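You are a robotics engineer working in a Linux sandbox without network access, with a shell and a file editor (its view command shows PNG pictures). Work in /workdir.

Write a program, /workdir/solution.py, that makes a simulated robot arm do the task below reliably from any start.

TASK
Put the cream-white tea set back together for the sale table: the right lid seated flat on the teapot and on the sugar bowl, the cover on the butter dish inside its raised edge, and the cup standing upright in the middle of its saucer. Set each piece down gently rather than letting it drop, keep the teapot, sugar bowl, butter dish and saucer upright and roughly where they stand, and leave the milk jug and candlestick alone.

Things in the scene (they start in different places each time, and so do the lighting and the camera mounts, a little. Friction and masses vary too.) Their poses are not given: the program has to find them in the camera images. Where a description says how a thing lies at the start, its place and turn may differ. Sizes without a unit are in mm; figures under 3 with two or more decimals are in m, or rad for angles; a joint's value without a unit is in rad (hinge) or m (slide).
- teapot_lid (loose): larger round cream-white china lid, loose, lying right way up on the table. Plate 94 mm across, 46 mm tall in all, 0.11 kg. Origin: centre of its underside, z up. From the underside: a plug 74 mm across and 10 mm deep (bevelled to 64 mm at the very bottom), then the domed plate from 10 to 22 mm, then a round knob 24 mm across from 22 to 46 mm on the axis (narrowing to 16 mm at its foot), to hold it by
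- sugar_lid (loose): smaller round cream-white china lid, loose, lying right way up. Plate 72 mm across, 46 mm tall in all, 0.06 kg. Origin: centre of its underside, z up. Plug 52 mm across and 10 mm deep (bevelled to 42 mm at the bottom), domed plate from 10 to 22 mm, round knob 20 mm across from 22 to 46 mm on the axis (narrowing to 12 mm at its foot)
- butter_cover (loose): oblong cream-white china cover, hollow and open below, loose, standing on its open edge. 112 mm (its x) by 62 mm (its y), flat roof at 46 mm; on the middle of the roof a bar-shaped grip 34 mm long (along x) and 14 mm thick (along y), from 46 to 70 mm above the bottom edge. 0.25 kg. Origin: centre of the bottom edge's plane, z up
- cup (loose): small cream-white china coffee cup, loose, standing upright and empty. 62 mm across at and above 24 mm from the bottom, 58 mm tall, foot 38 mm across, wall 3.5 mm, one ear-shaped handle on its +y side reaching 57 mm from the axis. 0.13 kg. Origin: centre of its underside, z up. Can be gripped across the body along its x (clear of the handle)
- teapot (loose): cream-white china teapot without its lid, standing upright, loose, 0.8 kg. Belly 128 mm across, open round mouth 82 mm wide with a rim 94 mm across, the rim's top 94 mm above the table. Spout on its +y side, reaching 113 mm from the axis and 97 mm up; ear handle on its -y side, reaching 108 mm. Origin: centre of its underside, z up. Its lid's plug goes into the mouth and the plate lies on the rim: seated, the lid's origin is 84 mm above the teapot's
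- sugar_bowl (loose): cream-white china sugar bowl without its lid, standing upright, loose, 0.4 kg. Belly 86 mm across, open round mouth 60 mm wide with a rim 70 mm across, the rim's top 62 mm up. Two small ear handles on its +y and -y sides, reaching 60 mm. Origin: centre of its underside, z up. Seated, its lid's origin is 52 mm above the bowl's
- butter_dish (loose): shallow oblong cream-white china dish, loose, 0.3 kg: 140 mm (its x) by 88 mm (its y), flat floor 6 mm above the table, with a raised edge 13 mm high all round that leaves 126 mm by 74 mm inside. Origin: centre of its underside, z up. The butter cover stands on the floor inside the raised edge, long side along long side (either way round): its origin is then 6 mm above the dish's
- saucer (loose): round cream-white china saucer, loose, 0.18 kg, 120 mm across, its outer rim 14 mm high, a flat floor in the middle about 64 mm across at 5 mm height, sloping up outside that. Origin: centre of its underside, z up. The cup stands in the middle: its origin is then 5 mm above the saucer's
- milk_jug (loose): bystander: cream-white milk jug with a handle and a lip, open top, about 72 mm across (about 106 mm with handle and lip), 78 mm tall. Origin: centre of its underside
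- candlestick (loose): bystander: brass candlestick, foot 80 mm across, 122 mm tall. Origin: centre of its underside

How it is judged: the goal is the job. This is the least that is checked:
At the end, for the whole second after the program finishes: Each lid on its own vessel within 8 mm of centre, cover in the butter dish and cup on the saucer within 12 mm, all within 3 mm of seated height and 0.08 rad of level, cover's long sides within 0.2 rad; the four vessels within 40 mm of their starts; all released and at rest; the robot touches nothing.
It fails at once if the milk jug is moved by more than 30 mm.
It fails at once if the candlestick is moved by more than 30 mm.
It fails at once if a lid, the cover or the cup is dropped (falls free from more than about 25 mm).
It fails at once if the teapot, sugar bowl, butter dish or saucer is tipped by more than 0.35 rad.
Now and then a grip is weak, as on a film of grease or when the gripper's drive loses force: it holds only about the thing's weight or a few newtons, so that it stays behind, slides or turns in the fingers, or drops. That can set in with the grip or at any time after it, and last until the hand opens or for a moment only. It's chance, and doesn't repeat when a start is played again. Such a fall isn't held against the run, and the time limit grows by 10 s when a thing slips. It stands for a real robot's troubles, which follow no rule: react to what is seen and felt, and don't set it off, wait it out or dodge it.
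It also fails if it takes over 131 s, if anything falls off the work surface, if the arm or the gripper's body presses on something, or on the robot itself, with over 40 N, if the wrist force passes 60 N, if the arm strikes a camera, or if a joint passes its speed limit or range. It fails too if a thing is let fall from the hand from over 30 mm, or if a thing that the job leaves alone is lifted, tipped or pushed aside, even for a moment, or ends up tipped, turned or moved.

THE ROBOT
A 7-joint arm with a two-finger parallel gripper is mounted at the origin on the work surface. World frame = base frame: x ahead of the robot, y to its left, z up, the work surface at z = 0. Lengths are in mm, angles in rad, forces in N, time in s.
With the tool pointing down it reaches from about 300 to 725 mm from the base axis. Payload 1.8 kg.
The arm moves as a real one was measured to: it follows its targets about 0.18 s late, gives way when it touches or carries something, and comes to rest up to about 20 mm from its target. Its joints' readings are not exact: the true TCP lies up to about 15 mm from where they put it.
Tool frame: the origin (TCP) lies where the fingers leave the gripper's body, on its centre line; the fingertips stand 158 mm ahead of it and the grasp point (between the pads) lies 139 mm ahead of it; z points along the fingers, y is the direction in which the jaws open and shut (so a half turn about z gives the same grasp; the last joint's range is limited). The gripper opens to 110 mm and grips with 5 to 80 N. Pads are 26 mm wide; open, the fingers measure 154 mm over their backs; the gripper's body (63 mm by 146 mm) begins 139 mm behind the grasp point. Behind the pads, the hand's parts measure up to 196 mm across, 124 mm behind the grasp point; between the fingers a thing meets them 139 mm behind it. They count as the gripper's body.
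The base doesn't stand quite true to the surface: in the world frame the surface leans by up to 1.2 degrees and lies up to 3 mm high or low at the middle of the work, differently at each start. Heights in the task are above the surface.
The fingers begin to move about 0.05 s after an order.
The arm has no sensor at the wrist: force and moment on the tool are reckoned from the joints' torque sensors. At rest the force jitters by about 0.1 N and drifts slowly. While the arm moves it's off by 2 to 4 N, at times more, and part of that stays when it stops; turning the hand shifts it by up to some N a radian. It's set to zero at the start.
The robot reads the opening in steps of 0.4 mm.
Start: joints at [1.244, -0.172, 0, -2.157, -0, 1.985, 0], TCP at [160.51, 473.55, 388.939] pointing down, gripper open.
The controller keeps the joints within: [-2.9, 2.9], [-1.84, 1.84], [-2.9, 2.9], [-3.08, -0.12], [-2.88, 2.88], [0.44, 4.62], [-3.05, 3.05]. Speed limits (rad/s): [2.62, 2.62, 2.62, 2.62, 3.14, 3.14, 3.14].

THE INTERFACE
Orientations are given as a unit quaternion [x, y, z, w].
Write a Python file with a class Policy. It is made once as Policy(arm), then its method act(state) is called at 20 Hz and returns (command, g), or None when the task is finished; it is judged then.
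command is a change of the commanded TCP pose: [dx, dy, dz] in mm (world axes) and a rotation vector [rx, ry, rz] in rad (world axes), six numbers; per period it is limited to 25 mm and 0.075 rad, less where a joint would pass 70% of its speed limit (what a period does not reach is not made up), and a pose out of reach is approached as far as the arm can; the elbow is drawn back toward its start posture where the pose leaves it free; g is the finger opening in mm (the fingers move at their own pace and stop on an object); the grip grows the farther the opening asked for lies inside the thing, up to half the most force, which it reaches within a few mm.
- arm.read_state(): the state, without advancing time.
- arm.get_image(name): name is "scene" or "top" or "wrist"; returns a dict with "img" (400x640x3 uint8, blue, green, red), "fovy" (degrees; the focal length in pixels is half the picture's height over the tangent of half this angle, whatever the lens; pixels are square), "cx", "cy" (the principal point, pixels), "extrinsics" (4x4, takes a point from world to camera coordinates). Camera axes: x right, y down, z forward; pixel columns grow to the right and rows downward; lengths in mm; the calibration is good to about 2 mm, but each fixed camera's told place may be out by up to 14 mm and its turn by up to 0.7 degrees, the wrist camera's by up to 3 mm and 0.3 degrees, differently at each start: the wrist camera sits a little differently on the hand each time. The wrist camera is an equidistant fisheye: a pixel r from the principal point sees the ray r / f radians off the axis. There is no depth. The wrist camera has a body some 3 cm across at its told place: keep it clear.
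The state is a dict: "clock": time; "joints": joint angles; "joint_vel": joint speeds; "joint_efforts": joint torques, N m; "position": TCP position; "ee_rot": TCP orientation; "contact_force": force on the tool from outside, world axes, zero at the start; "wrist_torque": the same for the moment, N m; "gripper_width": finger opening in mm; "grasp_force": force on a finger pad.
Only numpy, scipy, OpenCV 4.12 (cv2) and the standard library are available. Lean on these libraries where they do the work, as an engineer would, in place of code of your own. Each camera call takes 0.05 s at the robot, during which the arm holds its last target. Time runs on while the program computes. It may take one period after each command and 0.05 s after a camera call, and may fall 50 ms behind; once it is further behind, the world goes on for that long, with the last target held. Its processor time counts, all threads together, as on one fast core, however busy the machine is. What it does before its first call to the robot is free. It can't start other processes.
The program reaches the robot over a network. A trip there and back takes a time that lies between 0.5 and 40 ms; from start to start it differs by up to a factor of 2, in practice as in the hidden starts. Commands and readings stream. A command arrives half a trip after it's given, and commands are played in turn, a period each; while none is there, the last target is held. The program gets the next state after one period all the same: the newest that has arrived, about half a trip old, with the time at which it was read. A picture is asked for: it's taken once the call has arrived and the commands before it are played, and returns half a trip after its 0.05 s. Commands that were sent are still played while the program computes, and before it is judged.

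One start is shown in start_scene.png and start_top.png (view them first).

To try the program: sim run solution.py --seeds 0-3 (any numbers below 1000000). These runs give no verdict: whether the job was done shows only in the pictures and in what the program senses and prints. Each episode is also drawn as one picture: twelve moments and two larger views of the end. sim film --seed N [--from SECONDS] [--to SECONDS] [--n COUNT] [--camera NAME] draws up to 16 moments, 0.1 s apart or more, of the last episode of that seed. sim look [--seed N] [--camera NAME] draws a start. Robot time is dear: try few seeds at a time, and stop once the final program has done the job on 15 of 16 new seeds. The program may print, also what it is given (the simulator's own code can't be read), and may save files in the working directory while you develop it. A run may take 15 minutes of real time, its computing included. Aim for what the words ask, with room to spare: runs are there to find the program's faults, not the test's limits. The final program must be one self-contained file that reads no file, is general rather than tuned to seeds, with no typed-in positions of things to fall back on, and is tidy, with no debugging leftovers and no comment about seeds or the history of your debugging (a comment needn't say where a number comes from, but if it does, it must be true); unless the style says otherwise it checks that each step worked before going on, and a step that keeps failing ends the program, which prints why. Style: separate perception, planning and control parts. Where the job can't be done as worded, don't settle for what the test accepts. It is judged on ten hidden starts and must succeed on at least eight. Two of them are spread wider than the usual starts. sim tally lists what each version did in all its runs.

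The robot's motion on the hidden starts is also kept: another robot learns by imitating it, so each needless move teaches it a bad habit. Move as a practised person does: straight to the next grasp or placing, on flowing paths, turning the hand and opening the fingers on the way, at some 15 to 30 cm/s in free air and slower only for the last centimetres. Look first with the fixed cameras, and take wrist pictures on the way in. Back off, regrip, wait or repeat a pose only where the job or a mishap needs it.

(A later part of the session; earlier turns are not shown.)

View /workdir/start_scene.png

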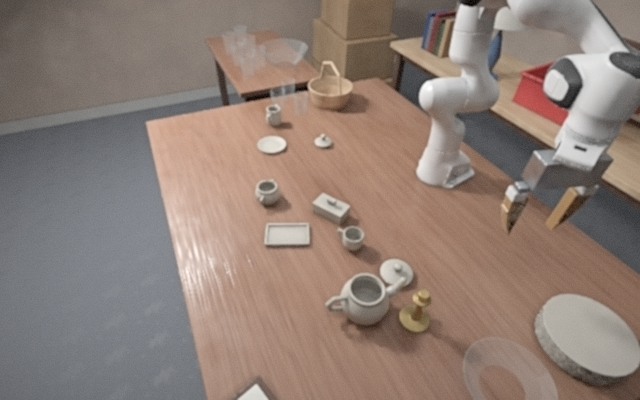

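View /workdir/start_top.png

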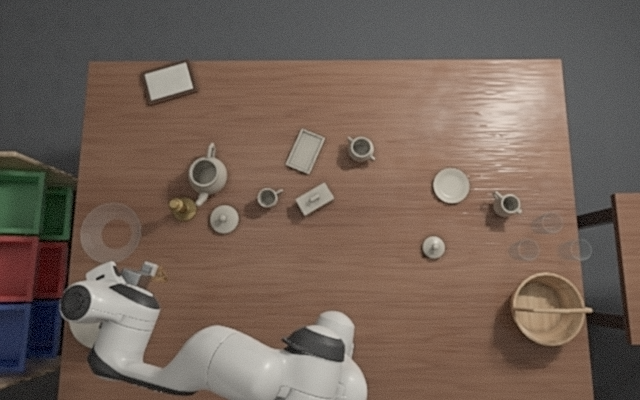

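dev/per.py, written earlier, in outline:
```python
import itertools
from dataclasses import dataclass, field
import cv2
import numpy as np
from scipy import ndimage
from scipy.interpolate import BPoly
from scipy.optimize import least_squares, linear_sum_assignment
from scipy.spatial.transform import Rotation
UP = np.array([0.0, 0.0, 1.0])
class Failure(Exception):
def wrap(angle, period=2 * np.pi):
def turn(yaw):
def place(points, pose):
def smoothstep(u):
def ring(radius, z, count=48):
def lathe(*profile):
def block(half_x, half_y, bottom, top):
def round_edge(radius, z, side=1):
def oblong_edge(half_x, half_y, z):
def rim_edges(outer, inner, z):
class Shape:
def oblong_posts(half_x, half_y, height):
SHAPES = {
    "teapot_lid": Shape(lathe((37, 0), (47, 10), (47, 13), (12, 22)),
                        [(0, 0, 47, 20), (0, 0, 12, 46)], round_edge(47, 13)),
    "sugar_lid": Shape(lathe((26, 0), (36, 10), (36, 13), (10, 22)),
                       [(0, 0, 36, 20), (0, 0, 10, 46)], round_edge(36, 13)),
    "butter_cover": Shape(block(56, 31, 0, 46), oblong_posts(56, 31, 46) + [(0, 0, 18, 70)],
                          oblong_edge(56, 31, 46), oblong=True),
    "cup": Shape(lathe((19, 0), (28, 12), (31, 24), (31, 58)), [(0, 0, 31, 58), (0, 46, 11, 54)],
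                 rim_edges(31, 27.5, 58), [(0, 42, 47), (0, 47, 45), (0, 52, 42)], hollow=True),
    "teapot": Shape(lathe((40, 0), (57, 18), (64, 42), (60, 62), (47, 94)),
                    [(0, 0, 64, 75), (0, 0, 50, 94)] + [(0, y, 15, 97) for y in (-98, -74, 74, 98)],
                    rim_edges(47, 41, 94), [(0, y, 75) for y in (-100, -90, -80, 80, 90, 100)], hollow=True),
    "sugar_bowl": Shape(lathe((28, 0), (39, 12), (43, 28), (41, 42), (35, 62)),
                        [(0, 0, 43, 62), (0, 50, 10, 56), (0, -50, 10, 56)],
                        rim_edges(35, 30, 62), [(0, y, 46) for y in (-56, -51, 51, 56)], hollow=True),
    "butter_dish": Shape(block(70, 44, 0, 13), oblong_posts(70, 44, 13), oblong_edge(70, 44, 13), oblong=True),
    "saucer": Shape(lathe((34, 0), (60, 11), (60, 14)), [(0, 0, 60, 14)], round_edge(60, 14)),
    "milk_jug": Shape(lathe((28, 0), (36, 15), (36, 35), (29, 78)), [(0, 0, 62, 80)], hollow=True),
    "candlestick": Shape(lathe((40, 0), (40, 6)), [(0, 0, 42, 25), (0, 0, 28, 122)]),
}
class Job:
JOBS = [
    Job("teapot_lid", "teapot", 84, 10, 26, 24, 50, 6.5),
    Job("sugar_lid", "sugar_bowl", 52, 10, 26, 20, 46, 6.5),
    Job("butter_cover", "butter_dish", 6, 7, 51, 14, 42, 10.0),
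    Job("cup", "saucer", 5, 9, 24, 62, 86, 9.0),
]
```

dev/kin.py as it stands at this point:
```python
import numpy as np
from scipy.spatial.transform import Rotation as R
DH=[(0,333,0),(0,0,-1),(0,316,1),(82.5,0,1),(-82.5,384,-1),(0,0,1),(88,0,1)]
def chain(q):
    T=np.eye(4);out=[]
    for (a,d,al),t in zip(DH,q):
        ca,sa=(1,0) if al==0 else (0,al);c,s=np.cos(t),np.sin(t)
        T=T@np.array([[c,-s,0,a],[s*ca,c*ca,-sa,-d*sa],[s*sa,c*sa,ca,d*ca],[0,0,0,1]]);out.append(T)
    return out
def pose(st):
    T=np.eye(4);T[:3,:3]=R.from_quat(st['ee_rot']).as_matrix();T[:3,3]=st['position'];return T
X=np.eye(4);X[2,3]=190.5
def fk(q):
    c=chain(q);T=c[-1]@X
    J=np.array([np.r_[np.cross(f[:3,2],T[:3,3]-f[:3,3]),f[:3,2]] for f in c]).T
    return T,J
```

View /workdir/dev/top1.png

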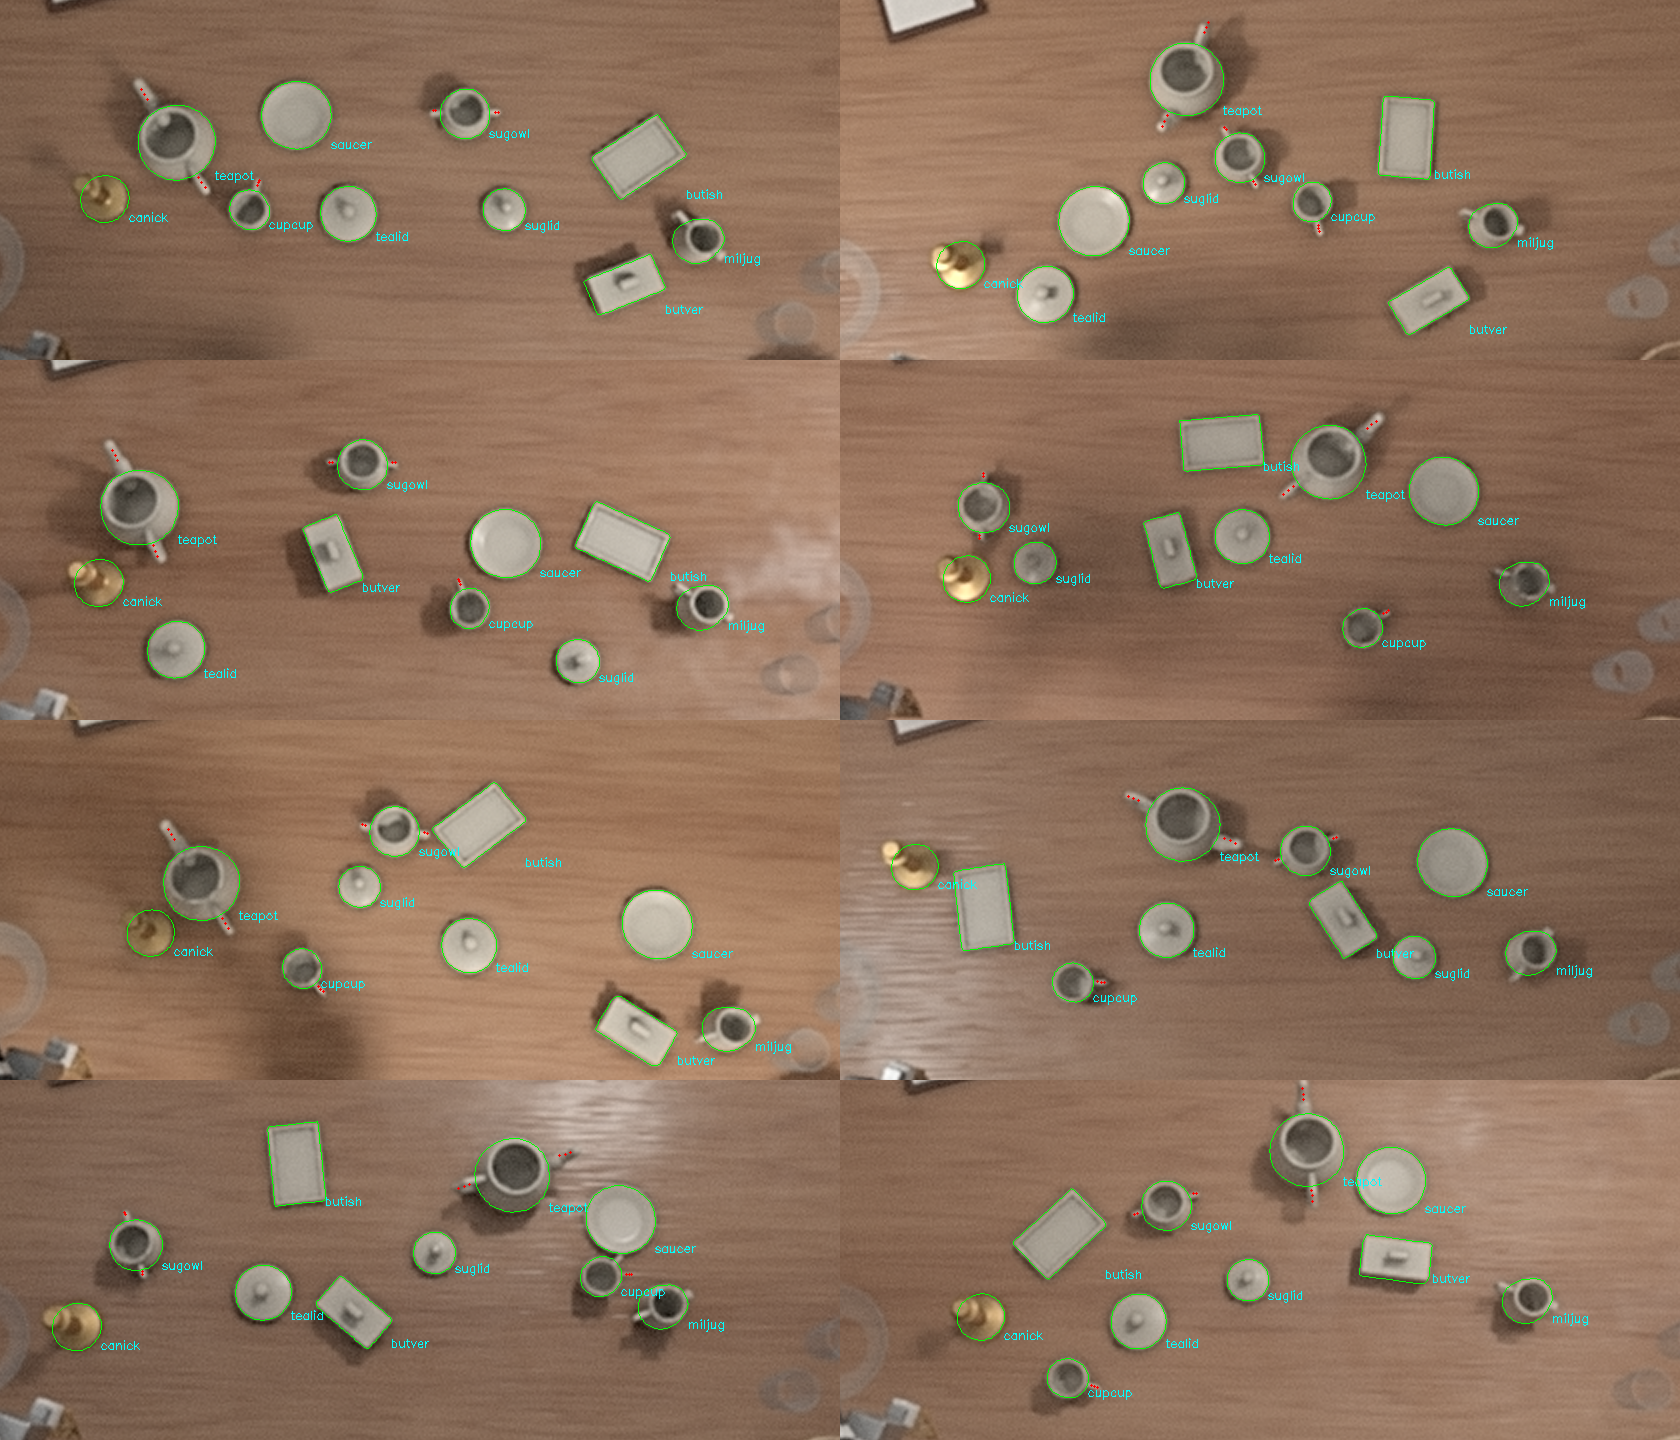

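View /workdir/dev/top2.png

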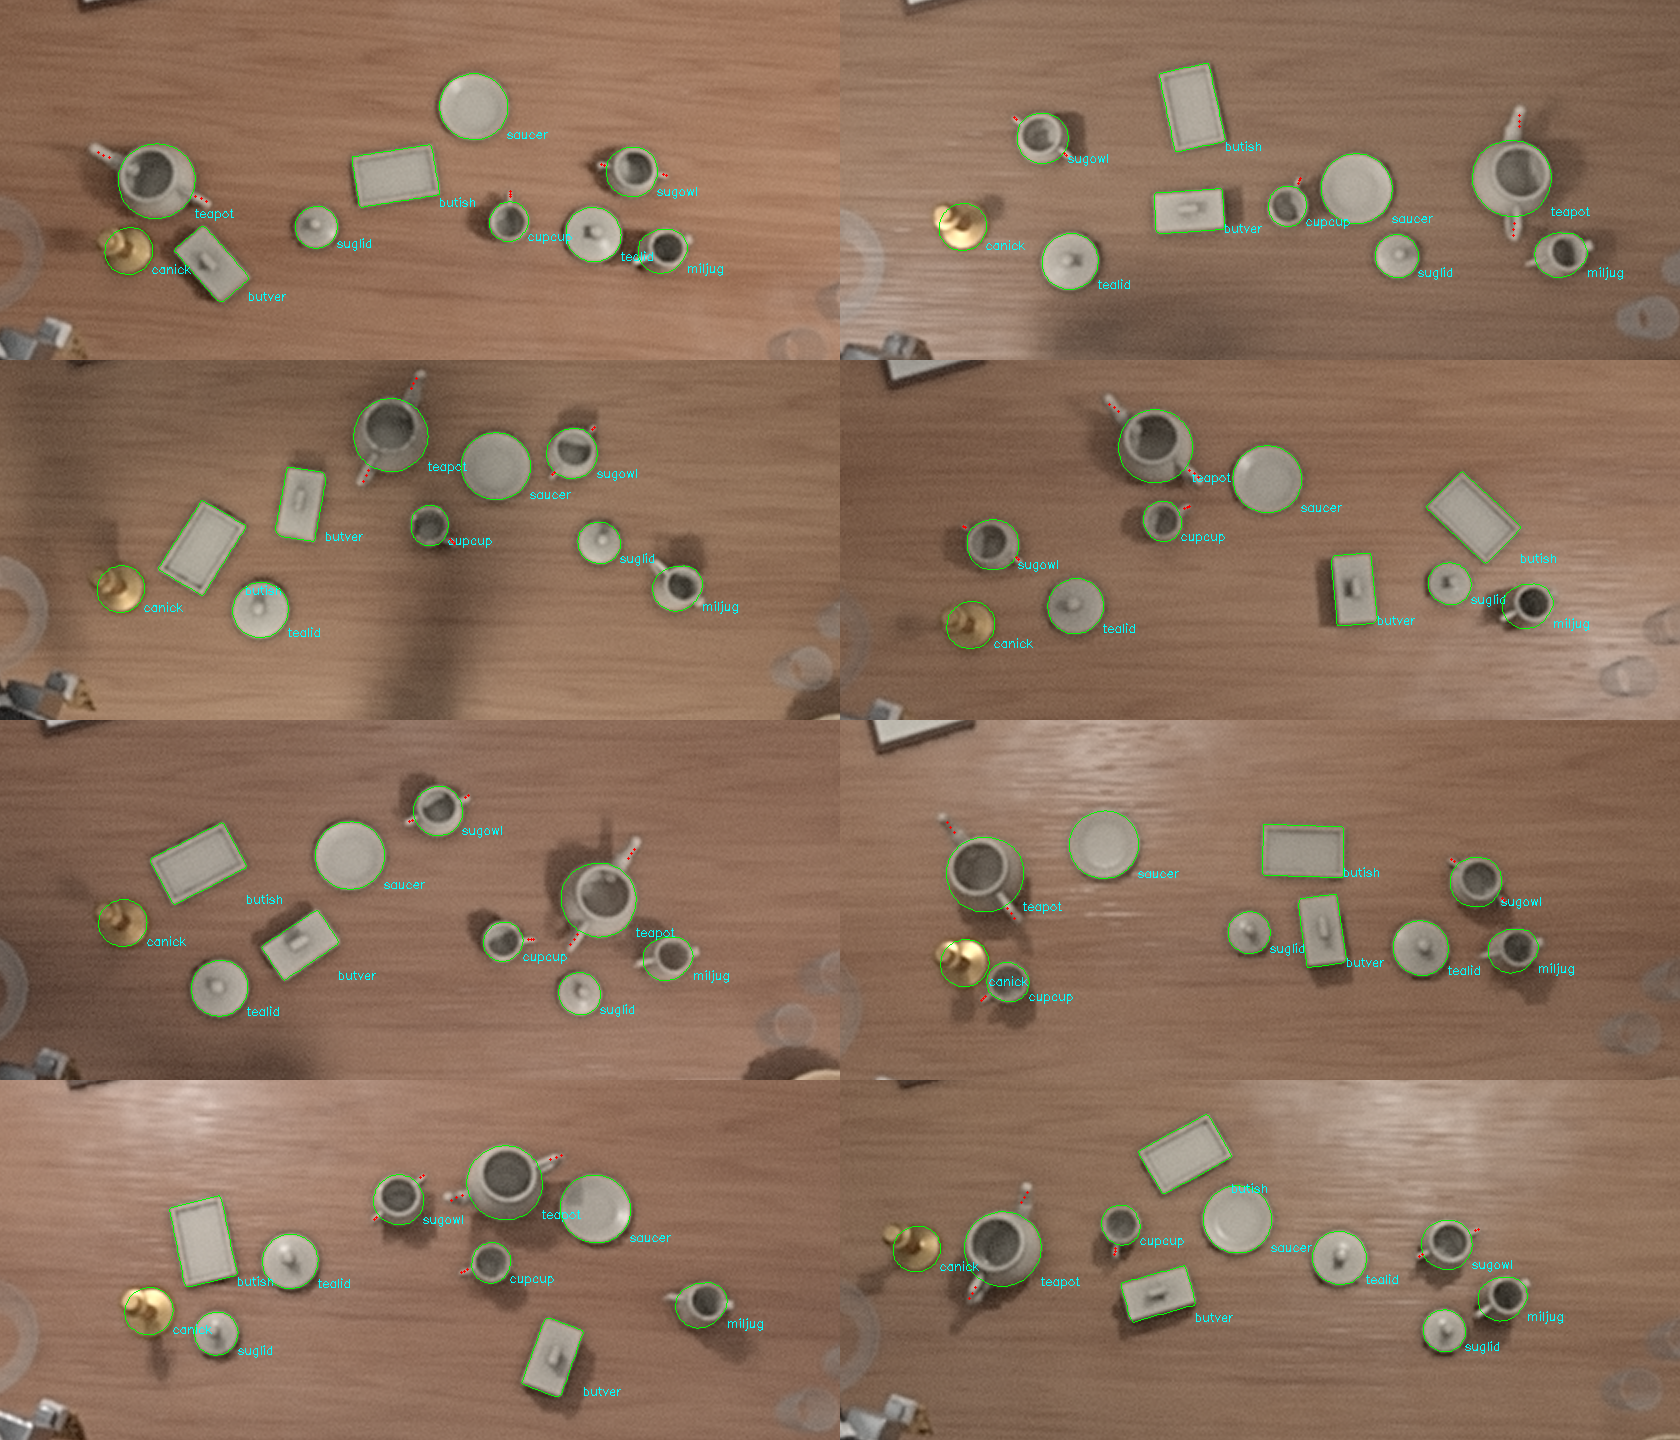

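```bash
cd /workdir/dev; cat > t_w.py <<'E'
import pickle,time,sys,glob
from per import *
from kin import pose as stpose
np.set_printoptions(precision=1,suppress=True,linewidth=200)
log,im,det=pickle.load(open('fly.pkl','rb'))
L=survey(View(pickle.load(open('data/s01.pkl','rb'))['top']))
MOUNT=np.linalg.inv(stpose(im[5]['st']))@np.linalg.inv(im[5]['extrinsics']);print(np.round(MOUNT,4).tolist())
views=[];out=[]
for d in im:
    v=View(d,True);T=v.pose@np.linalg.inv(MOUNT)
    for s in (-1,1): v.hide(finger_points(d['st']['gripper_width'],s)@T[:3,:3].T+T[:3,3],3)
    views.append(v);o=d['img'].copy();o[v.clear==0]//=2;out.append(o)
for n in [j.piece for j in JOBS]+[j.vessel for j in JOBS]:
    print(n,L[n])
    for k,v in enumerate(views):
        tr=Track(n,L[n]);t=time.time();tr.last_fit=None;ok=tr.update(v);f=tr.last_fit
        if f is None or np.linalg.norm((v.pose[:3,3]-L[n][:3])[:2])>260: continue
        print('  ',k,'mv' if k%6<4 else '  ',ok,f.pose[:3]-L[n][:3],round(f.pose[3]-L[n][3],3),'seen %.2f agr %.2f'%(f.seen,f.agreement),np.sqrt(np.diag(f.covariance))[:3],'cam',(v.pose[:3,3]-L[n][:3]).round(),int((time.time()-t)*1000),'ms')
        for p in v.edges(SHAPES[n],f.pose)[1]: cv2.circle(out[k],tuple(p.round().astype(int).tolist()),0,(0,255,0) if ok else (0,0,255))
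sel=[out[i] for i in (2,11,17,23,29,35,41,47,48)]
cv2.imwrite('a.png',np.vstack([np.hstack(sel[r*3:r*3+3]) for r in range(3)]))
E
python3 t_w.py
```

View /workdir/dev/a.png

```text
[[0.0006, -0.9784, -0.207, 68.6007], [1.0, 0.0004, 0.001, -16.8341], [-0.0009, -0.207, 0.9784, -63.7507], [0.0, 0.0, 0.0, 1.0]]
teapot_lid [484.2 216.2   0.   -0. ]
   2 mv True [ 20.  -23.5  10.7] 0.0 seen 0.88 agr 1.00 [0.7 1.3 2.1] cam [-73. 222. 389.] 18 ms
   3 mv True [ 20.8 -25.9   8.7] 0.0 seen 0.42 agr 1.00 [0.7 3.4 6.1] cam [ 42. 173. 358.] 21 ms
   4    True [ 20.9 -26.2   8. ] 0.0 seen 0.31 agr 1.00 [0.6 4.6 8.2] cam [ 58. 174. 353.] 17 ms
   7 mv True [ 20.9 -26.9   7.1] 0.0 seen 0.29 agr 1.00 [0.4 4.4 8.5] cam [ 70. 155. 350.] 20 ms
   8 mv True [ 20.5 -27.9   6.1] 0.0 seen 0.69 agr 1.00 [0.3 0.6 1.9] cam [ 69.  95. 351.] 21 ms
   9 mv True [ 20.  -28.3   5.7] 0.0 seen 0.85 agr 1.00 [0.3 0.4 1.4] cam [ 65.  52. 353.] 16 ms
   10    True [ 19.9 -28.3   5.7] 0.0 seen 0.85 agr 1.00 [0.3 0.4 1.4] cam [ 64.  46. 352.] 22 ms
   11    True [ 19.  -26.8   5.4] 0.0 seen 0.83 agr 1.00 [0.2 0.3 1. ] cam [ 58.  44. 288.] 24 ms
   12 mv True [ 19.9 -28.2   5.6] 0.0 seen 0.83 agr 1.00 [0.3 0.4 1.4] cam [ 61.  44. 358.] 20 ms
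   13 mv True [ 19.7 -28.8   5.6] 0.0 seen 0.75 agr 1.00 [0.3 0.3 1.5] cam [ 83.  15. 357.] 20 ms
   14 mv True [ 19.2 -30.2   2.2] 0.0 seen 0.44 agr 1.00 [0.8 0.5 3.1] cam [148. -47. 358.] 21 ms
   15 mv True [ 16.1 -29.   -4.7] -0.0 seen 0.35 agr 0.76 [3.9 2.7 8.9] cam [197. -89. 355.] 22 ms
   16    True [ 16.5 -29.6  -4.6] -0.0 seen 0.29 agr 0.79 [4.3 2.9 9.3] cam [206. -93. 355.] 22 ms
   17    True [ 15.8 -29.2  -5.1] -0.0 seen 0.31 agr 0.87 [4.4 2.9 9.1] cam [206. -93. 339.] 19 ms
   44 mv True [ 16.9 -30.2   2.7] 0.0 seen 1.00 agr 1.00 [0.3 0.9 1.5] cam [  22. -229.  357.] 15 ms
   45 mv True [ 17.5 -30.    2.8] 0.0 seen 1.00 agr 1.00 [0.3 0.7 1.4] cam [  45. -189.  355.] 16 ms
   46    True [ 17.5 -30.    2.9] 0.0 seen 1.00 agr 1.00 [0.3 0.7 1.4] cam [  50. -183.  354.] 14 ms
   47    True [ 17.  -28.8   2.7] 0.0 seen 1.00 agr 1.00 [0.3 0.6 1.1] cam [  53. -182.  301.] 17 ms
   48 mv True [ 17.6 -30.1   2.9] 0.0 seen 1.00 agr 1.00 [0.3 0.6 1.4] cam [  55. -182.  356.] 15 ms
sugar_lid [395.6 -94.3   0.   -0. ]
   38 mv True [ 14.8 -31.7   6.1] 0.0 seen 0.67 agr 1.00 [0.7 0.4 2. ] cam [121. -36. 351.] 16 ms
   39 mv True [ 14.9 -31.    5.6] 0.0 seen 0.96 agr 1.00 [0.4 0.3 1.6] cam [ 84.  -9. 353.] 17 ms
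   40    True [ 15.  -30.9   5.7] 0.0 seen 1.00 agr 1.00 [0.4 0.3 1.6] cam [ 77.  -5. 354.] 17 ms
   41    True [ 15.2 -29.1   5.5] 0.0 seen 0.92 agr 1.00 [0.3 0.2 1.1] cam [ 71.  -2. 288.] 18 ms
   42 mv True [ 15.  -30.7   5.7] 0.0 seen 1.00 agr 1.00 [0.4 0.3 1.6] cam [ 75.  -1. 357.] 18 ms
   43 mv True [ 15.4 -30.6   6.1] 0.0 seen 0.98 agr 1.00 [0.4 0.3 1.6] cam [ 82.  24. 356.] 15 ms
   44 mv True [ 16.3 -30.3   6.5] 0.0 seen 0.69 agr 1.00 [0.6 0.8 2.6] cam [111.  82. 357.] 17 ms
   45 mv True [ 16.6 -30.8   5.1] 0.0 seen 0.27 agr 1.00 [2.2 4.4 9.1] cam [134. 122. 355.] 16 ms
   46    False [ 16.4 -30.9   5.1] 0.0 seen 0.23 agr 1.00 [2.4 4.8 9.3] cam [138. 128. 354.] 17 ms
   48 mv True [ 17.9 -28.4  10.5] 0.0 seen 0.75 agr 0.92 [1.  1.7 3.1] cam [144. 128. 356.] 18 ms
butter_cover [ 498.3 -173.4    0.     0.9]
   32 mv True [ 12.4 -33.2   3.2] -0.012 seen 0.62 agr 1.00 [0.5 0.5 2.2] cam [110. -53. 351.] 19 ms
   33 mv True [ 13.2 -32.9   5. ] -0.009 seen 0.86 agr 1.00 [0.3 0.2 1.1] cam [ 82. -15. 353.] 17 ms
   34    True [ 13.2 -32.8   4.7] -0.009 seen 0.88 agr 1.00 [0.3 0.2 1.1] cam [ 76. -10. 353.] 17 ms
   35    True [ 13.4 -31.7   4.5] -0.008 seen 0.86 agr 1.00 [0.3 0.2 0.9] cam [ 71.  -9. 314.] 20 ms
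   36 mv True [ 13.3 -32.4   4.7] -0.008 seen 0.84 agr 1.00 [0.3 0.2 1.1] cam [ 73.  -8. 354.] 21 ms
   37 mv True [ 13.5 -32.1   5.2] -0.008 seen 1.00 agr 1.00 [0.3 0.2 1. ] cam [ 62.   5. 349.] 16 ms
   38 mv True [ 13.5 -31.    5.8] -0.007 seen 1.00 agr 0.86 [0.3 0.4 1.1] cam [ 18.  43. 351.] 19 ms
   39 mv True [ 14.3 -30.9   5.3] -0.006 seen 1.00 agr 0.98 [0.3 0.4 1.1] cam [-19.  70. 353.] 17 ms
   40    True [ 14.3 -30.8   5.2] -0.003 seen 1.00 agr 0.98 [0.3 0.4 1.1] cam [-26.  74. 354.] 15 ms
   41    True [ 14.8 -28.9   5.1] -0.002 seen 0.75 agr 1.00 [0.2 0.4 0.9] cam [-32.  77. 288.] 16 ms
   42 mv True [ 14.4 -30.4   5.3] -0.003 seen 1.00 agr 1.00 [0.3 0.4 1.1] cam [-28.  78. 357.] 17 ms
   43 mv True [ 14.7 -29.9   6.4] -0.005 seen 1.00 agr 1.00 [0.3 0.5 1.1] cam [-21. 103. 356.] 18 ms
   44 mv True [ 15.3 -29.2   7.8] -0.004 seen 1.00 agr 0.98 [0.3 0.8 1.3] cam [  8. 161. 357.] 18 ms
   45 mv True [ 15.9 -28.4   8.9] -0.004 seen 1.00 agr 1.00 [0.3 1.  1.4] cam [ 31. 201. 355.] 17 ms
   46    True [ 16.  -28.2   9.1] -0.005 seen 1.00 agr 1.00 [0.3 1.1 1.4] cam [ 35. 207. 354.] 17 ms
   47    True [ 16.2 -26.9   8.6] -0.003 seen 1.00 agr 0.98 [0.3 1.  1.1] cam [ 39. 207. 301.] 17 ms
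   48 mv True [ 16.  -28.2   9. ] -0.005 seen 1.00 agr 1.00 [0.3 1.1 1.4] cam [ 41. 207. 356.] 21 ms
cup [467.2  16.5   0.    1.3]
   11    True [ 16.8 -21.6   9.6] -0.0 seen 0.31 agr 0.93 [1.  8.6 7.3] cam [ 75. 243. 288.] 21 ms
   33 mv True [ 10.9 -28.2  -4.9] 0.0 seen 0.88 agr 0.74 [0.9 2.1 3.4] cam [ 113. -205.  353.] 17 ms
   34    True [ 11.2 -28.8  -3.6] 0.0 seen 0.84 agr 0.83 [0.8 1.8 3. ] cam [ 107. -200.  353.] 21 ms
   35    True [ 11.2 -27.3  -3.6] 0.0 seen 0.73 agr 0.83 [0.8 2.2 3.3] cam [ 102. -198.  314.] 20 ms
   36 mv True [ 11.  -27.3  -5.7] 0.0 seen 0.82 agr 0.75 [0.9 2.2 3.7] cam [ 104. -198.  354.] 21 ms
   37 mv True [ 11.8 -29.   -2.4] 0.0 seen 0.85 agr 0.87 [0.6 1.5 2.6] cam [  93. -185.  349.] 25 ms
   38 mv True [ 12.9 -29.1  -1.1] 0.0 seen 1.00 agr 1.00 [0.3 0.7 1.6] cam [  49. -147.  351.] 22 ms
   39 mv True [ 13.6 -28.8  -0.3] 0.0 seen 1.00 agr 1.00 [0.2 0.5 1.6] cam [  12. -119.  353.] 20 ms
   40    True [ 13.7 -28.7  -0.2] 0.0 seen 1.00 agr 1.00 [0.2 0.5 1.6] cam [   6. -116.  354.] 20 ms
   41    True [ 13.8 -26.9   0.6] -0.0 seen 1.00 agr 1.00 [0.2 0.4 1. ] cam [  -0. -113.  288.] 20 ms
   42 mv True [ 13.7 -28.6  -0.1] 0.0 seen 1.00 agr 1.00 [0.2 0.5 1.6] cam [   3. -112.  357.] 24 ms
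   43 mv True [ 14.1 -28.8   0.8] 0.0 seen 1.00 agr 1.00 [0.2 0.4 1.5] cam [ 10. -87. 356.] 19 ms
   44 mv True [ 14.5 -29.1   1.4] 0.0 seen 1.00 agr 0.96 [0.3 0.2 1.6] cam [ 39. -29. 357.] 17 ms
   45 mv True [ 14.9 -29.4   2.4] 0.0 seen 1.00 agr 0.99 [0.3 0.3 1.5] cam [ 62.  11. 355.] 18 ms
   46    True [ 15.  -29.4   2.5] 0.0 seen 1.00 agr 0.96 [0.4 0.3 1.5] cam [ 67.  17. 354.] 19 ms
   47    True [ 14.6 -28.3   2. ] -0.0 seen 0.91 agr 0.95 [0.3 0.3 1.2] cam [ 70.  17. 301.] 19 ms
   48 mv True [ 14.9 -29.4   2.4] 0.0 seen 0.74 agr 0.99 [0.4 0.4 2.1] cam [ 72.  18. 356.] 17 ms
teapot [625.5  95.6   0.    3.5]
   8 mv True [ 21.8 -28.1   5.6] 0.0 seen 1.00 agr 0.97 [0.5 1.2 1.3] cam [-72. 216. 351.] 16 ms
   9 mv True [ 21.7 -28.6   4.7] 0.0 seen 1.00 agr 1.00 [0.5 0.9 1.2] cam [-76. 173. 353.] 18 ms
   10    True [ 21.7 -28.7   4.5] 0.0 seen 1.00 agr 0.98 [0.5 0.9 1.2] cam [-78. 167. 352.] 16 ms
   11    True [ 21.1 -26.7   4.7] 0.0 seen 0.88 agr 0.99 [0.5 0.8 0.9] cam [-83. 164. 288.] 18 ms
   12 mv True [ 21.7 -28.5   4.6] 0.0 seen 1.00 agr 0.98 [0.5 0.9 1.2] cam [-80. 164. 358.] 16 ms
   13 mv True [ 21.6 -29.1   4.1] 0.0 seen 1.00 agr 0.99 [0.4 0.7 1.1] cam [-58. 136. 357.] 17 ms
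   14 mv True [ 20.8 -30.1   3.3] -0.0 seen 1.00 agr 0.88 [0.3 0.5 1.1] cam [  7.  73. 358.] 17 ms
   15 mv True [ 20.2 -30.8   2.6] -0.0 seen 0.82 agr 0.85 [0.3 0.4 1.3] cam [ 56.  31. 355.] 18 ms
   16    True [ 20.1 -30.9   2.7] -0.0 seen 0.82 agr 0.84 [0.3 0.4 1.3] cam [ 64.  28. 355.] 17 ms
   17    True [ 20.2 -30.4   3.1] -0.0 seen 0.80 agr 0.81 [0.3 0.4 1.3] cam [ 65.  28. 339.] 18 ms
   18 mv True [ 20.  -30.9   2.5] -0.0 seen 0.80 agr 0.79 [0.3 0.4 1.3] cam [ 70.  27. 350.] 20 ms
   19 mv True [ 19.7 -31.4   1.4] -0.0 seen 0.76 agr 0.92 [0.3 0.3 1.2] cam [ 78. -20. 354.] 20 ms
   20 mv True [ 18.5 -31.3  -2.6] -0.0 seen 0.76 agr 0.93 [0.4 0.8 1.6] cam [ 100. -129.  358.] 20 ms
   21 mv True [ 17.1 -29.6  -6.2] 0.0 seen 0.70 agr 0.93 [0.5 1.3 2.1] cam [ 119. -204.  355.] 20 ms
   22    True [ 16.9 -29.3  -7. ] 0.0 seen 0.64 agr 0.95 [0.6 1.7 2.5] cam [ 124. -209.  355.] 24 ms
   23    False [ 13.2 -18.4 -12.6] -0.0 seen 0.25 agr 1.00 [2.3 6.7 6. ] cam [ 127. -210.  253.] 24 ms
   24 mv True [ 16.7 -29.2  -7.8] 0.0 seen 0.64 agr 0.90 [0.7 1.9 2.8] cam [ 128. -211.  363.] 19 ms
   38 mv True [ 19.6 -27.9  -4.5] 0.0 seen 1.00 agr 0.98 [0.7 0.9 1.2] cam [-109. -226.  351.] 19 ms
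   39 mv True [ 20.9 -26.3  -5.4] 0.0 seen 0.58 agr 0.93 [1.3 2.1 2.8] cam [-146. -199.  353.] 20 ms
   40    True [ 21.2 -26.   -5.5] -0.0 seen 0.54 agr 0.94 [1.6 2.4 3.3] cam [-153. -195.  354.] 20 ms
   41    True [ 22.  -22.4  -5.2] -0.0 seen 0.31 agr 0.93 [4.  5.6 5.8] cam [-159. -192.  288.] 22 ms
   42 mv True [ 21.  -26.3  -4.9] 0.0 seen 0.55 agr 0.96 [1.5 2.2 3.2] cam [-155. -191.  357.] 18 ms
   43 mv True [ 21.2 -26.6  -4.3] 0.0 seen 0.42 agr 0.97 [2.2 3.  5. ] cam [-148. -166.  356.] 19 ms
   44 mv True [ 20.6 -28.   -2. ] 0.0 seen 0.38 agr 0.94 [1.8 1.8 5.4] cam [-119. -108.  357.] 23 ms
   45 mv True [ 20.4 -28.9  -0.1] 0.0 seen 0.47 agr 0.93 [0.9 0.6 3.7] cam [-96. -68. 355.] 20 ms
   46    True [ 20.5 -28.9  -0.5] 0.0 seen 0.48 agr 0.93 [0.8 0.5 3.3] cam [-92. -62. 354.] 21 ms
   47    True [ 20.4 -27.2  -1.3] 0.0 seen 0.29 agr 0.93 [1.6 1.1 5.6] cam [-88. -62. 301.] 25 ms
   48 mv True [ 20.2 -29.1   0.6] 0.0 seen 0.54 agr 0.92 [0.6 0.4 2.5] cam [-86. -62. 356.] 25 ms
sugar_bowl [496.8 338.3   0.    1.1]
   2 mv True [ 21.7 -26.3   4.7] -0.0 seen 1.00 agr 0.97 [0.7 0.8 1.9] cam [-86. 100. 389.] 23 ms
   3 mv True [ 20.5 -27.7   2.7] 0.0 seen 0.90 agr 0.87 [0.3 0.5 1.7] cam [ 29.  51. 358.] 25 ms
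   4    True [ 20.4 -27.9   2.7] 0.0 seen 0.83 agr 0.89 [0.3 0.5 1.7] cam [ 46.  52. 353.] 24 ms
   5    True [ 19.7 -26.9   3.3] -0.0 seen 0.76 agr 0.68 [0.3 0.5 1.7] cam [ 50.  54. 304.] 27 ms
   6 mv True [ 20.5 -27.9   2.5] 0.0 seen 0.76 agr 0.95 [0.3 0.5 2.1] cam [ 51.  54. 356.] 25 ms
   7 mv True [ 20.1 -28.    1.9] -0.0 seen 0.86 agr 0.86 [0.3 0.4 1.7] cam [ 57.  33. 350.] 22 ms
   8 mv True [ 19.9 -27.9   2.5] -0.0 seen 1.00 agr 0.89 [0.3 0.2 1.6] cam [ 57. -27. 351.] 17 ms
   9 mv True [ 19.6 -27.8   1.6] -0.0 seen 1.00 agr 0.95 [0.3 0.3 1.5] cam [ 52. -70. 353.] 19 ms
   10    True [ 19.6 -27.7   1.1] -0.0 seen 1.00 agr 0.96 [0.3 0.3 1.5] cam [ 51. -76. 352.] 21 ms
   11    True [ 18.4 -26.2   1.3] -0.0 seen 1.00 agr 0.96 [0.2 0.3 1. ] cam [ 46. -78. 288.] 18 ms
   12 mv True [ 19.6 -27.5   1.1] 0.0 seen 1.00 agr 0.96 [0.3 0.3 1.5] cam [ 48. -78. 358.] 17 ms
   13 mv True [ 19.1 -27.8  -0.3] -0.0 seen 1.00 agr 0.98 [0.3 0.5 1.6] cam [  70. -107.  357.] 17 ms
   14 mv True [ 18.  -28.3  -2.1] -0.0 seen 1.00 agr 0.99 [0.7 0.8 1.7] cam [ 136. -169.  358.] 17 ms
butter_dish [ 682.  -121.6    0.     0.9]
   15 mv True [ 16.3 -29.    8.6] -0.006 seen 1.00 agr 0.73 [0.4 1.2 1.6] cam [ -1. 248. 355.] 20 ms
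   16    True [ 16.6 -29.4   8.7] -0.005 seen 1.00 agr 0.73 [0.4 1.2 1.7] cam [  8. 245. 355.] 19 ms
   17    True [ 16.4 -28.9   8.8] -0.005 seen 1.00 agr 0.73 [0.4 1.2 1.6] cam [  8. 245. 339.] 18 ms
   18 mv True [ 16.7 -29.4   8.9] -0.005 seen 1.00 agr 0.73 [0.4 1.2 1.6] cam [ 14. 244. 350.] 25 ms
   19 mv True [ 17.5 -31.2   9. ] -0.007 seen 1.00 agr 0.98 [0.4 0.9 1.5] cam [ 22. 197. 354.] 28 ms
   20 mv True [ 17.6 -35.    5.1] -0.006 seen 1.00 agr 1.00 [0.3 0.4 1.1] cam [ 43.  88. 358.] 23 ms
   21 mv True [ 16.7 -36.2   2.8] -0.009 seen 0.88 agr 1.00 [0.3 0.3 1.1] cam [ 62.  13. 355.] 20 ms
   22    True [ 16.6 -36.4   2.7] -0.009 seen 0.86 agr 1.00 [0.3 0.3 1.1] cam [ 67.   8. 355.] 16 ms
   23    True [ 16.7 -34.    2.6] -0.006 seen 0.77 agr 1.00 [0.2 0.2 0.7] cam [ 71.   7. 253.] 17 ms
   24 mv True [ 16.4 -36.7   2.5] -0.01 seen 0.84 agr 1.00 [0.3 0.3 1.2] cam [ 72.   6. 363.] 15 ms
   25 mv True [ 16.  -36.9   1.1] -0.011 seen 0.93 agr 1.00 [0.3 0.3 1. ] cam [ 58. -31. 351.] 15 ms
   26 mv True [ 15.  -36.6  -1.9] -0.01 seen 1.00 agr 1.00 [0.3 0.3 1.1] cam [  11. -115.  351.] 15 ms
   27 mv True [ 14.6 -36.   -3.6] -0.01 seen 1.00 agr 1.00 [0.3 0.5 1.2] cam [ -26. -170.  352.] 14 ms
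   28    True [ 14.5 -36.   -3.7] -0.009 seen 1.00 agr 1.00 [0.3 0.5 1.3] cam [ -30. -174.  351.] 15 ms
   29    True [ 15.4 -32.4  -4.2] -0.003 seen 1.00 agr 0.93 [0.3 0.4 0.8] cam [ -36. -171.  253.] 17 ms
   30 mv True [ 14.5 -36.1  -3.5] -0.009 seen 1.00 agr 1.00 [0.3 0.5 1.3] cam [ -34. -171.  363.] 15 ms
   31 mv True [ 14.8 -35.7  -3.4] -0.008 seen 1.00 agr 1.00 [0.3 0.5 1.2] cam [ -42. -153.  348.] 15 ms
   32 mv True [ 15.5 -35.5  -2.2] -0.006 seen 1.00 agr 1.00 [0.4 0.3 1.1] cam [ -73. -105.  351.] 14 ms
   33 mv True [ 15.7 -34.7  -1.6] -0.004 seen 0.75 agr 1.00 [0.4 0.3 1.4] cam [-102.  -67.  353.] 15 ms
   34    True [ 15.7 -34.5  -1.6] -0.004 seen 0.70 agr 0.95 [0.4 0.3 1.5] cam [-108.  -62.  353.] 16 ms
   35    True [ 15.8 -32.8  -1.7] -0.003 seen 0.57 agr 1.00 [0.4 0.3 1.5] cam [-113.  -60.  314.] 16 ms
   36 mv True [ 15.7 -34.   -1.3] -0.002 seen 0.77 agr 0.95 [0.5 0.3 1.4] cam [-111.  -60.  354.] 16 ms
   37 mv True [ 15.6 -33.5  -1.2] -0.004 seen 0.59 agr 1.00 [0.5 0.3 1.7] cam [-122.  -47.  349.] 16 ms
   38 mv False [ 16.8 -32.6   3.9] 0.011 seen 0.12 agr 0.00 [16. 16. 10.] cam [-166.   -9.  351.] 13 ms
   44 mv False [ 16.5 -29.6   7.9] 0.003 seen 0.23 agr 1.00 [3.3 4.8 9.4] cam [-176.  109.  357.] 15 ms
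   45 mv True [ 17.  -29.2   8.8] -0.001 seen 0.48 agr 1.00 [1.4 2.9 4.6] cam [-153.  149.  355.] 17 ms
   46    True [ 17.2 -29.2   8.5] 0.0 seen 0.52 agr 1.00 [1.3 2.8 4.2] cam [-148.  155.  354.] 19 ms
   47    True [ 16.9 -26.9   8.9] 0.001 seen 0.41 agr 1.00 [1.8 4.2 5.5] cam [-145.  155.  301.] 20 ms
   48 mv True [ 17.4 -29.6   8. ] -0.0 seen 0.55 agr 1.00 [1.2 2.6 3.8] cam [-143.  156.  356.] 16 ms
saucer [ 578.  -277.7    0.     0. ]
   21 mv True [ 16.  -34.2  10.6] 0.0 seen 0.81 agr 0.95 [0.7 1.3 1.8] cam [166. 170. 355.] 15 ms
   22    True [ 16.  -34.1  11. ] 0.0 seen 0.77 agr 0.89 [0.8 1.5 2.2] cam [171. 164. 355.] 15 ms
   23    True [ 17.6 -29.7  12.2] 0.0 seen 0.67 agr 0.91 [0.8 1.8 1.9] cam [174. 163. 253.] 15 ms
   24 mv True [ 16.  -34.   11.6] 0.0 seen 0.77 agr 0.84 [0.8 1.7 2.4] cam [175. 162. 363.] 15 ms
   25 mv True [ 15.3 -35.1  10.1] 0.0 seen 0.73 agr 0.94 [0.6 1.2 1.9] cam [162. 125. 351.] 15 ms
   26 mv True [ 13.5 -36.6   6.3] 0.0 seen 0.73 agr 1.00 [0.4 0.5 1.5] cam [115.  42. 351.] 15 ms
   27 mv True [ 12.6 -36.9   3.9] 0.0 seen 0.94 agr 1.00 [0.3 0.2 1. ] cam [ 78. -14. 352.] 17 ms
   28    True [ 12.5 -37.    3.8] 0.0 seen 0.94 agr 1.00 [0.3 0.2 1. ] cam [ 74. -18. 351.] 16 ms
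   29    True [ 13.2 -34.5   3.4] 0.0 seen 0.79 agr 1.00 [0.2 0.2 0.6] cam [ 68. -15. 253.] 18 ms
   30 mv True [ 12.5 -36.9   3.7] 0.0 seen 0.90 agr 1.00 [0.3 0.3 1.1] cam [ 70. -15. 363.] 14 ms
   31 mv True [ 12.9 -36.7   3.9] 0.0 seen 0.98 agr 1.00 [0.3 0.3 0.9] cam [ 62.   3. 348.] 15 ms
   32 mv True [ 13.6 -36.3   4.7] 0.0 seen 1.00 agr 1.00 [0.2 0.3 1. ] cam [ 31.  51. 351.] 15 ms
   33 mv True [ 14.3 -35.8   5.2] 0.0 seen 1.00 agr 1.00 [0.3 0.4 1. ] cam [  2.  89. 353.] 16 ms
   34    True [ 14.4 -35.6   5.3] 0.0 seen 1.00 agr 1.00 [0.3 0.4 1. ] cam [ -4.  94. 353.] 15 ms
   35    True [ 14.8 -34.4   5.1] 0.0 seen 1.00 agr 1.00 [0.2 0.4 0.8] cam [ -9.  96. 314.] 15 ms
   36 mv True [ 14.5 -35.2   5.1] 0.0 seen 1.00 agr 1.00 [0.3 0.5 1. ] cam [ -7.  96. 354.] 15 ms
   37 mv True [ 14.8 -35.    5.3] 0.0 seen 1.00 agr 1.00 [0.3 0.5 1. ] cam [-18. 109. 349.] 15 ms
   38 mv True [ 15.5 -33.5   7.2] 0.0 seen 0.62 agr 1.00 [0.4 1.1 2.1] cam [-62. 147. 351.] 15 ms
   39 mv True [ 15.7 -31.5   9.3] 0.0 seen 0.46 agr 1.00 [0.7 2.6 4.3] cam [-98. 175. 353.] 14 ms
   40    True [ 15.5 -30.8  10. ] 0.0 seen 0.44 agr 1.00 [0.8 3.  4.7] cam [-105.  179.  354.] 14 ms
   41    False [ 15.8 -27.2  10.7] 0.0 seen 0.23 agr 1.00 [1.9 6.5 8.1] cam [-111.  182.  288.] 16 ms
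   42 mv True [ 15.7 -31.4   8.8] 0.0 seen 0.48 agr 1.00 [0.7 2.6 4.1] cam [-107.  182.  357.] 14 ms
   43 mv True [ 16.2 -31.2   9. ] 0.0 seen 0.56 agr 1.00 [0.6 2.2 3.1] cam [-101.  207.  356.] 15 ms
```

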